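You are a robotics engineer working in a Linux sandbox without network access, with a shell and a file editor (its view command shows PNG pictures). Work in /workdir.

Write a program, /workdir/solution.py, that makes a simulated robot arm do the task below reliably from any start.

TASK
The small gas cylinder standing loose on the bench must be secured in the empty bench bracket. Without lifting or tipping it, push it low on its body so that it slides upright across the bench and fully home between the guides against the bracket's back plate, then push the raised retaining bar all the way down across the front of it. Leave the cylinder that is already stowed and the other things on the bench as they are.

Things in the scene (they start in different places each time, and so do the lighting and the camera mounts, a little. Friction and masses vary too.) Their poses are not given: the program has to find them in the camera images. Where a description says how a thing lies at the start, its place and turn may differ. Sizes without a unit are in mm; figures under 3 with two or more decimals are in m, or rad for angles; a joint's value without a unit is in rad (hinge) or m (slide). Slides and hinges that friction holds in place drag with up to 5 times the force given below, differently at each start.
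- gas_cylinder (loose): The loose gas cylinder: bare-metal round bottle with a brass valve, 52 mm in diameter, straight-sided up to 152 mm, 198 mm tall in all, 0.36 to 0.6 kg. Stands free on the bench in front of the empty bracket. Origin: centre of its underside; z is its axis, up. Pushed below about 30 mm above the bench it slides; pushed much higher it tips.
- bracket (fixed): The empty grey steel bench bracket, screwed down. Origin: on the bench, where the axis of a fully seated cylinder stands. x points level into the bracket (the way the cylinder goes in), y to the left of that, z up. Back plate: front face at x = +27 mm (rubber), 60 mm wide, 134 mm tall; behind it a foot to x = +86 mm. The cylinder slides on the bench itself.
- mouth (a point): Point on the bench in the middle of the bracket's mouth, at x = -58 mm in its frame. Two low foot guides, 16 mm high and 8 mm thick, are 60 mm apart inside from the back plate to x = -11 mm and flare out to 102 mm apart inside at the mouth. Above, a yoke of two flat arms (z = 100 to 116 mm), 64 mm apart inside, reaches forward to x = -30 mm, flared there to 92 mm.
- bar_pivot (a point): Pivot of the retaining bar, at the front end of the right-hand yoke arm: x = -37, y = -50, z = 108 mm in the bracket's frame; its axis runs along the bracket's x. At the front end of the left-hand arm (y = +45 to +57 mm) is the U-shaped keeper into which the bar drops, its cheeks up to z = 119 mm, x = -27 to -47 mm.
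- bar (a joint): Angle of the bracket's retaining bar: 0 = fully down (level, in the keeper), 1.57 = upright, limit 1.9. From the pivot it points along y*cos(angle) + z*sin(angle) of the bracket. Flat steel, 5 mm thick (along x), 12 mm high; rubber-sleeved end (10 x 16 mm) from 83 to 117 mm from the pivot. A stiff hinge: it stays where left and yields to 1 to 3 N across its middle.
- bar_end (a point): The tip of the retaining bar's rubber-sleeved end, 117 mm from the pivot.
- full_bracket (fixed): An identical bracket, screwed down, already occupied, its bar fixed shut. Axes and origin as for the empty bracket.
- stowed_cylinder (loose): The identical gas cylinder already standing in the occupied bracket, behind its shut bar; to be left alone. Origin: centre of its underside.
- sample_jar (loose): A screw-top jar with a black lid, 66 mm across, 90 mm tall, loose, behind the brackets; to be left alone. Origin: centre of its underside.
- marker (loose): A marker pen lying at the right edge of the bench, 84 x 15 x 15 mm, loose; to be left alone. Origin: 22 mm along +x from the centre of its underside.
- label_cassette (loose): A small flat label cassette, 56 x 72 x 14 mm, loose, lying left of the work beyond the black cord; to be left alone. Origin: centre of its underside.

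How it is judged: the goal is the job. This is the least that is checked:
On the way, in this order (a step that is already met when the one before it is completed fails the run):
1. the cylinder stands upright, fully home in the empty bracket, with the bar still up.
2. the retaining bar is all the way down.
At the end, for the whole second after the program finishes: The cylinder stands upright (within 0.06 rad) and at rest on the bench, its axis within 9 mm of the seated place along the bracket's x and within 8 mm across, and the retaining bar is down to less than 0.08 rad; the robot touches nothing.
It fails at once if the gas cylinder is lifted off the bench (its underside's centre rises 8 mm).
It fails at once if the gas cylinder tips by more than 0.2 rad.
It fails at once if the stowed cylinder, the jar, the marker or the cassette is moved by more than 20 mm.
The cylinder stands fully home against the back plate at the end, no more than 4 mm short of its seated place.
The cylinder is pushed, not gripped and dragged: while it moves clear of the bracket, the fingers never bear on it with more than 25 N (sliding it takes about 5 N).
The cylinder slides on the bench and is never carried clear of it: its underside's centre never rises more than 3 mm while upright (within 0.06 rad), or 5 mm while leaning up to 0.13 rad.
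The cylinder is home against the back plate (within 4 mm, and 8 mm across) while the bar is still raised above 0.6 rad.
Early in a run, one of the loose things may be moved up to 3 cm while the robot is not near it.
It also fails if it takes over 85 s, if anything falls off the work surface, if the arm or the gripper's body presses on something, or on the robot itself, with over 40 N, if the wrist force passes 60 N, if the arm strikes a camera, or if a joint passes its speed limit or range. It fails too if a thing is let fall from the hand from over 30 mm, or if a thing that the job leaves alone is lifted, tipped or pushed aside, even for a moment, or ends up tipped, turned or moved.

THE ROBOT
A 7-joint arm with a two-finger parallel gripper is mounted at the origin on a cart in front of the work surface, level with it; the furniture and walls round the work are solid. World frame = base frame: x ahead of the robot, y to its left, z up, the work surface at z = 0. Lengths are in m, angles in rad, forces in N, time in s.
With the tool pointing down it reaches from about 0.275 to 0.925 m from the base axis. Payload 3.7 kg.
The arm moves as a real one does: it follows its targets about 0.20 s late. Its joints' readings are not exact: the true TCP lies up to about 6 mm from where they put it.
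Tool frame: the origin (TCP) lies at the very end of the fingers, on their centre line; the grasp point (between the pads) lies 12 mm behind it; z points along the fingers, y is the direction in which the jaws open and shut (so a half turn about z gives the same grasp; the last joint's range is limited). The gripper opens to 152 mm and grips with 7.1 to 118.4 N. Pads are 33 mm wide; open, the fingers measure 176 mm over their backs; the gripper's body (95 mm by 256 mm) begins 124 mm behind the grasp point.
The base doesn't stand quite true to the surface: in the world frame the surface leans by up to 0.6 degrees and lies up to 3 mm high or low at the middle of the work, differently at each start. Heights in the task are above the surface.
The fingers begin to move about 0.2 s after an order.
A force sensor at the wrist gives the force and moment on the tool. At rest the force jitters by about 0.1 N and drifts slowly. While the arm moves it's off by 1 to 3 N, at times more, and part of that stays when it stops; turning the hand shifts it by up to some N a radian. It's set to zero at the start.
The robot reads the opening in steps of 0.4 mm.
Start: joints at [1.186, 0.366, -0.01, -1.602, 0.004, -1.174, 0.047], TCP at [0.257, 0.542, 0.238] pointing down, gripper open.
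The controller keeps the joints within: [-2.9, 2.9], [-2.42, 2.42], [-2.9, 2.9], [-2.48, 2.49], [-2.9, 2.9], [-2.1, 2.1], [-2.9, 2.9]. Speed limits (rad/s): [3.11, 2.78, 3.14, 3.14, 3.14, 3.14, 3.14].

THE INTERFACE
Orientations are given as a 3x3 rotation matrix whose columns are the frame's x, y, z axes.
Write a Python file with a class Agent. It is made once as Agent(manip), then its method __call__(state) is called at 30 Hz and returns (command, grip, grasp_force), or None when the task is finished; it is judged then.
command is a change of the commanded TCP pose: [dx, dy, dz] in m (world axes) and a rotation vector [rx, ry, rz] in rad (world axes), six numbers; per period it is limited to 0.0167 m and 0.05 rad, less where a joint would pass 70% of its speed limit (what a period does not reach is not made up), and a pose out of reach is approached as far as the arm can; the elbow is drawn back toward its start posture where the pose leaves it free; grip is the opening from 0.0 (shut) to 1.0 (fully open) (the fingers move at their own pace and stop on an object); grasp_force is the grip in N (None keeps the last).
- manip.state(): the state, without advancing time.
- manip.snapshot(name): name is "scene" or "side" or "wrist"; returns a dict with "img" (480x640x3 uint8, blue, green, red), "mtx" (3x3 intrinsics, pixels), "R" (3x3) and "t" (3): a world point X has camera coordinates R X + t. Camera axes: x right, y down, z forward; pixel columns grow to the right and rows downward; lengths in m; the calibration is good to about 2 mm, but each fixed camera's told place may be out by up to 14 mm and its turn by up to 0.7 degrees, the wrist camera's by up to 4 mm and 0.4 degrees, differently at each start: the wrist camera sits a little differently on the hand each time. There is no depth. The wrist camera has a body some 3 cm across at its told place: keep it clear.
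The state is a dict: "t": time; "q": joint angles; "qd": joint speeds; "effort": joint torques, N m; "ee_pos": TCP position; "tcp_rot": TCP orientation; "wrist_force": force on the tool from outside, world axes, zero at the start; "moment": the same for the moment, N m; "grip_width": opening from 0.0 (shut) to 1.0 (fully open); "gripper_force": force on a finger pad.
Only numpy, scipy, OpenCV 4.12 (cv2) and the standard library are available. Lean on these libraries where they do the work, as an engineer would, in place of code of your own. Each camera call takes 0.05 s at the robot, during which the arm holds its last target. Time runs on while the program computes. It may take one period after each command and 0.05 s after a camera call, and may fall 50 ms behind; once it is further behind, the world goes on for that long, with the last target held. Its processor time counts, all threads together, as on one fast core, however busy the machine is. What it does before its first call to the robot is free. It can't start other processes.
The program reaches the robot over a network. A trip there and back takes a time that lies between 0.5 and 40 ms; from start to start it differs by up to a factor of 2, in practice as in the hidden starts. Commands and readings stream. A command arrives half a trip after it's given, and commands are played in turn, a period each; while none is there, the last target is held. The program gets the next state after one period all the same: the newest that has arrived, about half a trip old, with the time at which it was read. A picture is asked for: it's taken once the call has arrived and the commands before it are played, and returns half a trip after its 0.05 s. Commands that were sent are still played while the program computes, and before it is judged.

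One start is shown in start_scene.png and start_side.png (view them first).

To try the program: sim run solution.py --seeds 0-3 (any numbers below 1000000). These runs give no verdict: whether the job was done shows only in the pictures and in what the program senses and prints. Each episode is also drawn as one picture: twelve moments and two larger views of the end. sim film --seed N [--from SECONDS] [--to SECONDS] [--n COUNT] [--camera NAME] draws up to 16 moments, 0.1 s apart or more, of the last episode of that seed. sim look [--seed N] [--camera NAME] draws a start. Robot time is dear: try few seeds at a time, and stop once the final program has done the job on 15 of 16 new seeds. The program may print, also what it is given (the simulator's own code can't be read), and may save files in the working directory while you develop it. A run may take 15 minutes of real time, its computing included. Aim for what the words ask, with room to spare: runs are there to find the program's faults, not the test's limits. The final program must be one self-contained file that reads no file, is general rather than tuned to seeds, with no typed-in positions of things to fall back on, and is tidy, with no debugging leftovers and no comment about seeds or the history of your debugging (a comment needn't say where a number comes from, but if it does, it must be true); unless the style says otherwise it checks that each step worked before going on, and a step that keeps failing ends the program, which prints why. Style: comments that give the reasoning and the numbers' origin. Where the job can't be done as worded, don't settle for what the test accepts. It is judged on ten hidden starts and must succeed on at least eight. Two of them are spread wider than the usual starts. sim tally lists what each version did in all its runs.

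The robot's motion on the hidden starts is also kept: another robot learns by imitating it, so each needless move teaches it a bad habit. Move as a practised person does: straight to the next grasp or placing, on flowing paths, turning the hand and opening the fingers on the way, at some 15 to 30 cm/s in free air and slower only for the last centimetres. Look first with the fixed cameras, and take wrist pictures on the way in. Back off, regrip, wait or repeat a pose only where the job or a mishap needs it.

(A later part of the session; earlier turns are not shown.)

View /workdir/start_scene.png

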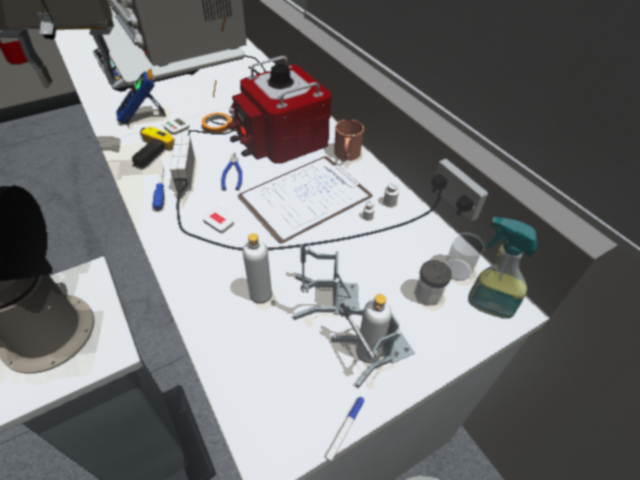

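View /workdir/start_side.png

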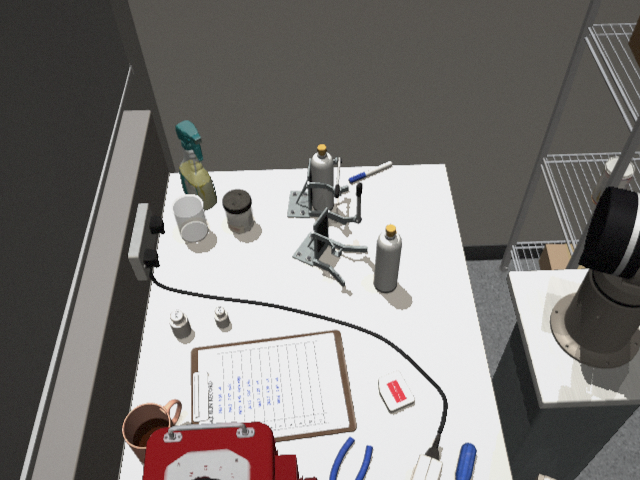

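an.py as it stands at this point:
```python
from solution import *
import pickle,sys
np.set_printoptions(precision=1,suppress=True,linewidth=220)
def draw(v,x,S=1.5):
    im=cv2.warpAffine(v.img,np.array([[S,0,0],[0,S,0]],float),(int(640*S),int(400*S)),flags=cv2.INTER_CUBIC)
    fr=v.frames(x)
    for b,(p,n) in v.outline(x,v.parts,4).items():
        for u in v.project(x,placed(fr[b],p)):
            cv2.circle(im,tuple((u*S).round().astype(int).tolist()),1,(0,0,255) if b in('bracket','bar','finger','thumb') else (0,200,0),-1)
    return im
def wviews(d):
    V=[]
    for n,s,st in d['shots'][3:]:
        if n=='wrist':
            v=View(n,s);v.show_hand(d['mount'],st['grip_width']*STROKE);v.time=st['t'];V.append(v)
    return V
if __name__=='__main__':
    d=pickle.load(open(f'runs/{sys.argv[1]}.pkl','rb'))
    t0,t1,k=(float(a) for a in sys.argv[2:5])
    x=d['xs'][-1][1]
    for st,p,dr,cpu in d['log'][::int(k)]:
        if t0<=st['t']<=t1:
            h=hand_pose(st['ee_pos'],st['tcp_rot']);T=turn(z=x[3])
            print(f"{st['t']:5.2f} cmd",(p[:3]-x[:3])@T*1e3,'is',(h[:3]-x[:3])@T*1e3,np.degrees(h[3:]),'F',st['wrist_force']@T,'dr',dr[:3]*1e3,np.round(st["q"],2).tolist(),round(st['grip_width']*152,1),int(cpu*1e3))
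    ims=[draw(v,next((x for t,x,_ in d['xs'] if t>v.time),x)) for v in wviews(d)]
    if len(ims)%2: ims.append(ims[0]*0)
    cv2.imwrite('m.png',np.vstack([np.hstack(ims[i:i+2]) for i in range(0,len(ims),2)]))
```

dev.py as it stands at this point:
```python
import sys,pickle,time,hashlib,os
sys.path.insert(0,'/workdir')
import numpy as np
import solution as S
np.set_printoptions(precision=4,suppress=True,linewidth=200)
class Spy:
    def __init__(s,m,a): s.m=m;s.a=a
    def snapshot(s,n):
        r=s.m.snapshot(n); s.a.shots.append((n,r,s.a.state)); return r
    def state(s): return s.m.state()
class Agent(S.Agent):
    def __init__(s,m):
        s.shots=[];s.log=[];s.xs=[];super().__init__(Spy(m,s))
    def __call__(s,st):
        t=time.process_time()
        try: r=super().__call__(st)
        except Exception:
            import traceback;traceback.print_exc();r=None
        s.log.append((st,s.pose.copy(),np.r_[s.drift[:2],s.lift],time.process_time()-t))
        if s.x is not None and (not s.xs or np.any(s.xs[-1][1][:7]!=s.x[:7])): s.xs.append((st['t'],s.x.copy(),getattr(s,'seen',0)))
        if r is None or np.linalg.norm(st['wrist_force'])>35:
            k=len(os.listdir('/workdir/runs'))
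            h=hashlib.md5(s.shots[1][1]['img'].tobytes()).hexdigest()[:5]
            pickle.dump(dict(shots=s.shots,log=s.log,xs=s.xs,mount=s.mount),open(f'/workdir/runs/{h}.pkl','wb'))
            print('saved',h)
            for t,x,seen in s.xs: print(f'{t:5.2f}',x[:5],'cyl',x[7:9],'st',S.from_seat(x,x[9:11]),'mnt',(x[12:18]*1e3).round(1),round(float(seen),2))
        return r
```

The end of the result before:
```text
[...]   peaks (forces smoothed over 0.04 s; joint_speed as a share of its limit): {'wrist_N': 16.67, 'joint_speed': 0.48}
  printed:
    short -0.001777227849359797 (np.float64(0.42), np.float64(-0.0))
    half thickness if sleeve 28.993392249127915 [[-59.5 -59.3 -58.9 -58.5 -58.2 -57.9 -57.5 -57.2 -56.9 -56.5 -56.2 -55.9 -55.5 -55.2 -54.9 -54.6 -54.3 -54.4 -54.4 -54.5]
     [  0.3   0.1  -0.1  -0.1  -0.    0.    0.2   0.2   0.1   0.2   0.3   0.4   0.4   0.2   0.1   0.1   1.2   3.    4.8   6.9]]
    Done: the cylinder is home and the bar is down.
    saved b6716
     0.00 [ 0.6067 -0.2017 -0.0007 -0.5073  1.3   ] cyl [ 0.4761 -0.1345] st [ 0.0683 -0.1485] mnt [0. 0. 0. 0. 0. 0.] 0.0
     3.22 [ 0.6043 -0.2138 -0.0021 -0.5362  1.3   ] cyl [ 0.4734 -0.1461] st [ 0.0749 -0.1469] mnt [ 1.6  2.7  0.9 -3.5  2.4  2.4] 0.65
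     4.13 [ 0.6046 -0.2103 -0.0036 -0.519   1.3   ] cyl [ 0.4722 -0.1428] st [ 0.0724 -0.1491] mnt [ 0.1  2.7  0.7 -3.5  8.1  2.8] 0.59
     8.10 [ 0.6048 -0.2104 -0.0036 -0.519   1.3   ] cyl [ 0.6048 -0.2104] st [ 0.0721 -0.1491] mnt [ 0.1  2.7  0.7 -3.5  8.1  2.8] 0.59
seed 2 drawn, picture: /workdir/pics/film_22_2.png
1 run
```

```bash
cd /workdir; sim run dev.py --seeds 8,9,11,5; cat > plot.py <<'E'
from an import *
def plot(series,t,lo,hi,title,W=480,H=170):
    im=np.full((H,W,3),255,np.uint8)
    Y=lambda v:int(H-(v-lo)/(hi-lo)*H)
    cv2.line(im,(0,Y(0)),(W,Y(0)),(180,180,180))
    for s in range(int(t[0])+1,int(t[-1])+1):
        X=int((s-t[0])/(t[-1]-t[0])*W);cv2.line(im,(X,0),(X,H),(230,230,230));cv2.putText(im,str(s),(X,H-3),0,.35,(0,0,0))
    for s,c in zip(series,[(0,0,255),(0,160,0),(255,0,0),(0,160,220),(200,0,200),(0,0,0),(160,160,0)]):
        cv2.polylines(im,[np.c_[(t-t[0])/(t[-1]-t[0])*W,H-(s-lo)/(hi-lo)*H].astype(np.int32)],False,c,1,cv2.LINE_AA)
    cv2.putText(im,f'{title} [{lo},{hi}]',(3,12),0,.42,(0,0,0));cv2.rectangle(im,(0,0),(W,H),(0,0,0));return im
rows=[]
for h in sys.argv[1:]:
    d=pickle.load(open(f'runs/{h}.pkl','rb'));x=d['xs'][-1][1];T=turn(z=x[3]);L=[l for l in d['log'] if l[0]['t']>2.5]
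    t=np.array([l[0]['t'] for l in L]);P=np.array([hand_pose(l[0]['ee_pos'],l[0]['tcp_rot']) for l in L]);F=np.array([l[0]['wrist_force'] for l in L])@T
    Q=np.array([l[0]['q'] for l in L]);Q[:,3]+=2.48;B=(P[:,:3]-x[:3])@T*1e3
    i=np.argmax(B[:,2]<30);F-=np.median(F[i-10:i],0)
    zz=(P[:,2]-bench_z(x,P[:,:2]))*1e3
    rows.append(np.hstack([plot(F.T,t,-25,25,h+' F'),plot(B.T,t,-200,220,'pos'),plot([zz-21,B[:,1],np.array([l[2][2] for l in L])*1e3,B[:,0]+32],t,-8,8,'z-21,y,lift,x+32'),plot(Q.T,t,-1.5,1.5,'q')]))
cv2.imwrite('m.png',np.vstack(rows))
E
python3 plot.py a2427 58b3e c399d ac5de
```

View /workdir/m.png

```text
seed 8: ran (15.07 s, 0.31 s of it while the program computed)
  peaks (forces smoothed over 0.04 s; joint_speed as a share of its limit): {'wrist_N': 25.82, 'joint_speed': 0.36}
  printed:
    short -0.001397313493111868 (np.float64(0.42), np.float64(-0.2))
    height -0.0015503840970089028
    bar 0.05
    Done: the cylinder is home and the bar is down.
    saved a2427
     0.00 [ 0.6209 -0.2588 -0.0008 -0.3221  1.5   ] cyl [ 0.4688 -0.1889] st [-0.0664 -0.1311] mnt [0. 0. 0. 0. 0. 0.] 0.0
     3.38 [ 0.6205 -0.2527 -0.0043 -0.312   1.5   ] cyl [ 0.4653 -0.1819] st [-0.0687 -0.1317] mnt [-0.1  0.9 -0.8 -5.3  1.5  2.7] 0.7
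     4.28 [ 0.6177 -0.2477 -0.0051 -0.3112  1.4999] cyl [ 0.4634 -0.1777] st [-0.0674 -0.1316] mnt [-2.   1.3 -1.1 -3.6  8.8  2. ] 0.64
     8.52 [ 0.6176 -0.2476 -0.0051 -0.3112  1.4999] cyl [ 0.6176 -0.2476] st [-0.0672 -0.1316] mnt [-2.   1.3 -1.1 -3.6  8.8  2. ] 0.64
    13.68 [ 0.6176 -0.2476 -0.0051 -0.3112  0.05  ] cyl [ 0.6176 -0.2476] st [-0.0672 -0.1316] mnt [-2.   1.3 -1.1 -3.6  8.8  2. ] 0.64
seed 9: ran (24.03 s, 0.33 s of it while the program computed)
  peaks (forces smoothed over 0.04 s; joint_speed as a share of its limit): {'wrist_N': 37.96, 'joint_speed': 0.67}
  printed:
    short -0.002092040641614199 (np.float64(0.42), np.float64(0.2))
    saved 58b3e
     0.00 [ 0.5987 -0.2955 -0.0036 -0.3102  1.3   ] cyl [ 0.4739 -0.2217] st [-0.0409  0.1368] mnt [0. 0. 0. 0. 0. 0.] 0.0
     3.57 [ 0.6017 -0.3039 -0.0042 -0.3176  1.3   ] cyl [ 0.476  -0.2308] st [-0.0415  0.1362] mnt [ 1.7 -0.1 -1.4 -3.4  5.2 -0.5] 0.62
     4.52 [ 0.6017 -0.3026 -0.0015 -0.3104  1.3   ] cyl [ 0.476  -0.2294] st [-0.0409  0.1361] mnt [ 1.3  0.2 -1.5 -2.6  7.1  0.4] 0.59
     8.12 [ 0.6023 -0.3028 -0.0015 -0.3104  1.3   ] cyl [ 0.6023 -0.3028] st [-0.0415  0.1361] mnt [ 1.3  0.2 -1.5 -2.6  7.1  0.4] 0.59
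    saved 58b3e
     0.00 [ 0.5987 -0.2955 -0.0036 -0.3102  1.3   ] cyl [ 0.4739 -0.2217] st [-0.0409  0.1368] mnt [0. 0. 0. 0. 0. 0.] 0.0
     3.57 [ 0.6017 -0.3039 -0.0042 -0.3176  1.3   ] cyl [ 0.476  -0.2308] st [-0.0415  0.1362] mnt [ 1.7 -0.1 -1.4 -3.4  5.2 -0.5] 0.62
     4.52 [ 0.6017 -0.3026 -0.0015 -0.3104  1.3   ] cyl [ 0.476  -0.2294] st [-0.0409  0.1361] mnt [ 1.3  0.2 -1.5 -2.6  7.1  0.4] 0.59
     8.12 [ 0.6023 -0.3028 -0.0015 -0.3104  1.3   ] cyl [ 0.6023 -0.3028] st [-0.0415  0.1361] mnt [ 1.3  0.2 -1.5 -2.6  7.1  0.4] 0.59
    saved 58b3e
     0.00 [ 0.5987 -0.2955 -0.0036 -0.3102  1.3   ] cyl [ 0.4739 -0.2217] st [-0.0409  0.1368] mnt [0. 0. 0. 0. 0. 0.] 0.0
     3.57 [ 0.6017 -0.3039 -0.0042 -0.3176  1.3   ] cyl [ 0.476  -0.2308] st [-0.0415  0.1362] mnt [ 1.7 -0.1 -1.4 -3.4  5.2 -0.5] 0.62
     4.52 [ 0.6017 -0.3026 -0.0015 -0.3104  1.3   ] cyl [ 0.476  -0.2294] st [-0.0409  0.1361] mnt [ 1.3  0.2 -1.5 -2.6  7.1  0.4] 0.59
     8.12 [ 0.6023 -0.3028 -0.0015 -0.3104  1.3   ] cyl [ 0.6023 -0.3028] st [-0.0415  0.1361] mnt [ 1.3  0.2 -1.5 -2.6  7.1  0.4] 0.59
    saved 58b3e
     0.00 [ 0.5987 -0.2955 -0.0036 -0.3102  1.3   ] cyl [ 0.4739 -0.2217] st [-0.0409  0.1368] mnt [0. 0. 0. 0. 0. 0.] 0.0
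     3.57 [ 0.6017 -0.3039 -0.0042 -0.3176  1.3   ] cyl [ 0.476  -0.2308] st [-0.0415  0.1362] mnt [ 1.7 -0.1 -1.4 -3.4  5.2 -0.5] 0.62
     4.52 [ 0.6017 -0.3026 -0.0015 -0.3104  1.3   ] cyl [ 0.476  -0.2294] st [-0.0409  0.1361] mnt [ 1.3  0.2 -1.5 -2.6  7.1  0.4] 0.59
     8.12 [ 0.6023 -0.3028 -0.0015 -0.3104  1.3   ] cyl [ 0.6023 -0.3028] st [-0.0415  0.1361] mnt [ 1.3  0.2 -1.5 -2.6  7.1  0.4] 0.59
    saved 58b3e
     0.00 [ 0.5987 -0.2955 -0.0036 -0.3102  1.3   ] cyl [ 0.4739 -0.2217] st [-0.0409  0.1368] mnt [0. 0. 0. 0. 0. 0.] 0.0
     3.57 [ 0.6017 -0.3039 -0.0042 -0.3176  1.3   ] cyl [ 0.476  -0.2308] st [-0.0415  0.1362] mnt [ 1.7 -0.1 -1.4 -3.4  5.2 -0.5] 0.62
     4.52 [ 0.6017 -0.3026 -0.0015 -0.3104  1.3   ] cyl [ 0.476  -0.2294] st [-0.0409  0.1361] mnt [ 1.3  0.2 -1.5 -2.6  7.1  0.4] 0.59
     8.12 [ 0.6023 -0.3028 -0.0015 -0.3104  1.3   ] cyl [ 0.6023 -0.3028] st [-0.0415  0.1361] mnt [ 1.3  0.2 -1.5 -2.6  7.1  0.4] 0.59
    height 0.0016412143456340789
    bar 0.9
    Trying again: the bar is seen to be still up
    height 0.0018219041713118805
    bar 0.9
    Trying again: the bar is seen to be still up
    height 0.0017908920744642287
    bar 0.9
    Giving up: the bar is seen to be still up
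    saved 58b3e
     0.00 [ 0.5987 -0.2955 -0.0036 -0.3102  1.3   ] cyl [ 0.4739 -0.2217] st [-0.0409  0.1368] mnt [0. 0. 0. 0. 0. 0.] 0.0
     3.57 [ 0.6017 -0.3039 -0.0042 -0.3176  1.3   ] cyl [ 0.476  -0.2308] st [-0.0415  0.1362] mnt [ 1.7 -0.1 -1.4 -3.4  5.2 -0.5] 0.62
     4.52 [ 0.6017 -0.3026 -0.0015 -0.3104  1.3   ] cyl [ 0.476  -0.2294] st [-0.0409  0.1361] mnt [ 1.3  0.2 -1.5 -2.6  7.1  0.4] 0.59
     8.12 [ 0.6023 -0.3028 -0.0015 -0.3104  1.3   ] cyl [ 0.6023 -0.3028] st [-0.0415  0.1361] mnt [ 1.3  0.2 -1.5 -2.6  7.1  0.4] 0.59
    12.52 [ 0.6023 -0.3028 -0.0015 -0.3104  0.9   ] cyl [ 0.6023 -0.3028] st [-0.0415  0.1361] mnt [ 1.3  0.2 -1.5 -2.6  7.1  0.4] 0.59
seed 11: ran (14.5 s, 0.31 s of it while the program computed)
  peaks (forces smoothed over 0.04 s; joint_speed as a share of its limit): {'wrist_N': 38.68, 'joint_speed': 0.63}
  printed:
    saved c399d
     0.00 [ 0.5499 -0.2504 -0.0006 -0.5209  1.3   ] cyl [ 0.3973 -0.1888] st [ 0.0356 -0.1402] mnt [0. 0. 0. 0. 0. 0.] 0.0
     3.33 [ 0.5525 -0.2551 -0.006  -0.5575  1.3   ] cyl [ 0.3988 -0.1905] st [ 0.0396 -0.1383] mnt [ 1.3  2.2  1.7 -5.7  6.7  0.6] 0.51
     4.24 [ 0.554  -0.2582 -0.0082 -0.5569  1.3   ] cyl [ 0.3973 -0.1841] st [ 0.0389 -0.1379] mnt [ 1.6  2.1  1.9 -6.2  5.6  0.6] 0.6
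    saved c399d
     0.00 [ 0.5499 -0.2504 -0.0006 -0.5209  1.3   ] cyl [ 0.3973 -0.1888] st [ 0.0356 -0.1402] mnt [0. 0. 0. 0. 0. 0.] 0.0
     3.33 [ 0.5525 -0.2551 -0.006  -0.5575  1.3   ] cyl [ 0.3988 -0.1905] st [ 0.0396 -0.1383] mnt [ 1.3  2.2  1.7 -5.7  6.7  0.6] 0.51
     4.24 [ 0.554  -0.2582 -0.0082 -0.5569  1.3   ] cyl [ 0.3973 -0.1841] st [ 0.0389 -0.1379] mnt [ 1.6  2.1  1.9 -6.2  5.6  0.6] 0.6
    saved c399d
     0.00 [ 0.5499 -0.2504 -0.0006 -0.5209  1.3   ] cyl [ 0.3973 -0.1888] st [ 0.0356 -0.1402] mnt [0. 0. 0. 0. 0. 0.] 0.0
     3.33 [ 0.5525 -0.2551 -0.006  -0.5575  1.3   ] cyl [ 0.3988 -0.1905] st [ 0.0396 -0.1383] mnt [ 1.3  2.2  1.7 -5.7  6.7  0.6] 0.51
     4.24 [ 0.554  -0.2582 -0.0082 -0.5569  1.3   ] cyl [ 0.3973 -0.1841] st [ 0.0389 -0.1379] mnt [ 1.6  2.1  1.9 -6.2  5.6  0.6] 0.6
    Trying again: the cylinder met something on its way
    Trying again: the wrist camera does not find the cylinder
    Giving up: the wrist camera does not find the cylinder
    saved c399d
     0.00 [ 0.5499 -0.2504 -0.0006 -0.5209  1.3   ] cyl [ 0.3973 -0.1888] st [ 0.0356 -0.1402] mnt [0. 0. 0. 0. 0. 0.] 0.0
     3.33 [ 0.5525 -0.2551 -0.006  -0.5575  1.3   ] cyl [ 0.3988 -0.1905] st [ 0.0396 -0.1383] mnt [ 1.3  2.2  1.7 -5.7  6.7  0.6] 0.51
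     4.24 [ 0.554  -0.2582 -0.0082 -0.5569  1.3   ] cyl [ 0.3973 -0.1841] st [ 0.0389 -0.1379] mnt [ 1.6  2.1  1.9 -6.2  5.6  0.6] 0.6
seed 5: stopped at 9.40 s: the arm or the gripper's body pressed on something with over 40 N (arm upper2 on wire_rack_c1) (9.4 s, 0.34 s of it while the program computed)
  peaks (forces smoothed over 0.04 s; joint_speed as a share of its limit): {'wrist_N': 25.25, 'joint_speed': 0.63}
  printed:
    short -0.0031395883610938202 (np.float64(0.42), np.float64(0.0))
seed 5 drawn, picture: /workdir/pics/film_26_5.png
seed 8 drawn, picture: /workdir/pics/film_26_8.png
seed 9 drawn, picture: /workdir/pics/film_26_9.png
seed 11 drawn, picture: /workdir/pics/film_26_11.png
4 run
Traceback (most recent call last):
  File "/workdir/plot.py", line 13, in <module>
    d=pickle.load(open(f'runs/{h}.pkl','rb'));x=d['xs'][-1][1];T=turn(z=x[3]);L=[l for l in d['log'] if l[0]['t']>2.5]
                  ~~~~^^^^^^^^^^^^^^^^^^^^^^
FileNotFoundError: [Errno 2] No such file or directory: 'runs/ac5de.pkl'
```

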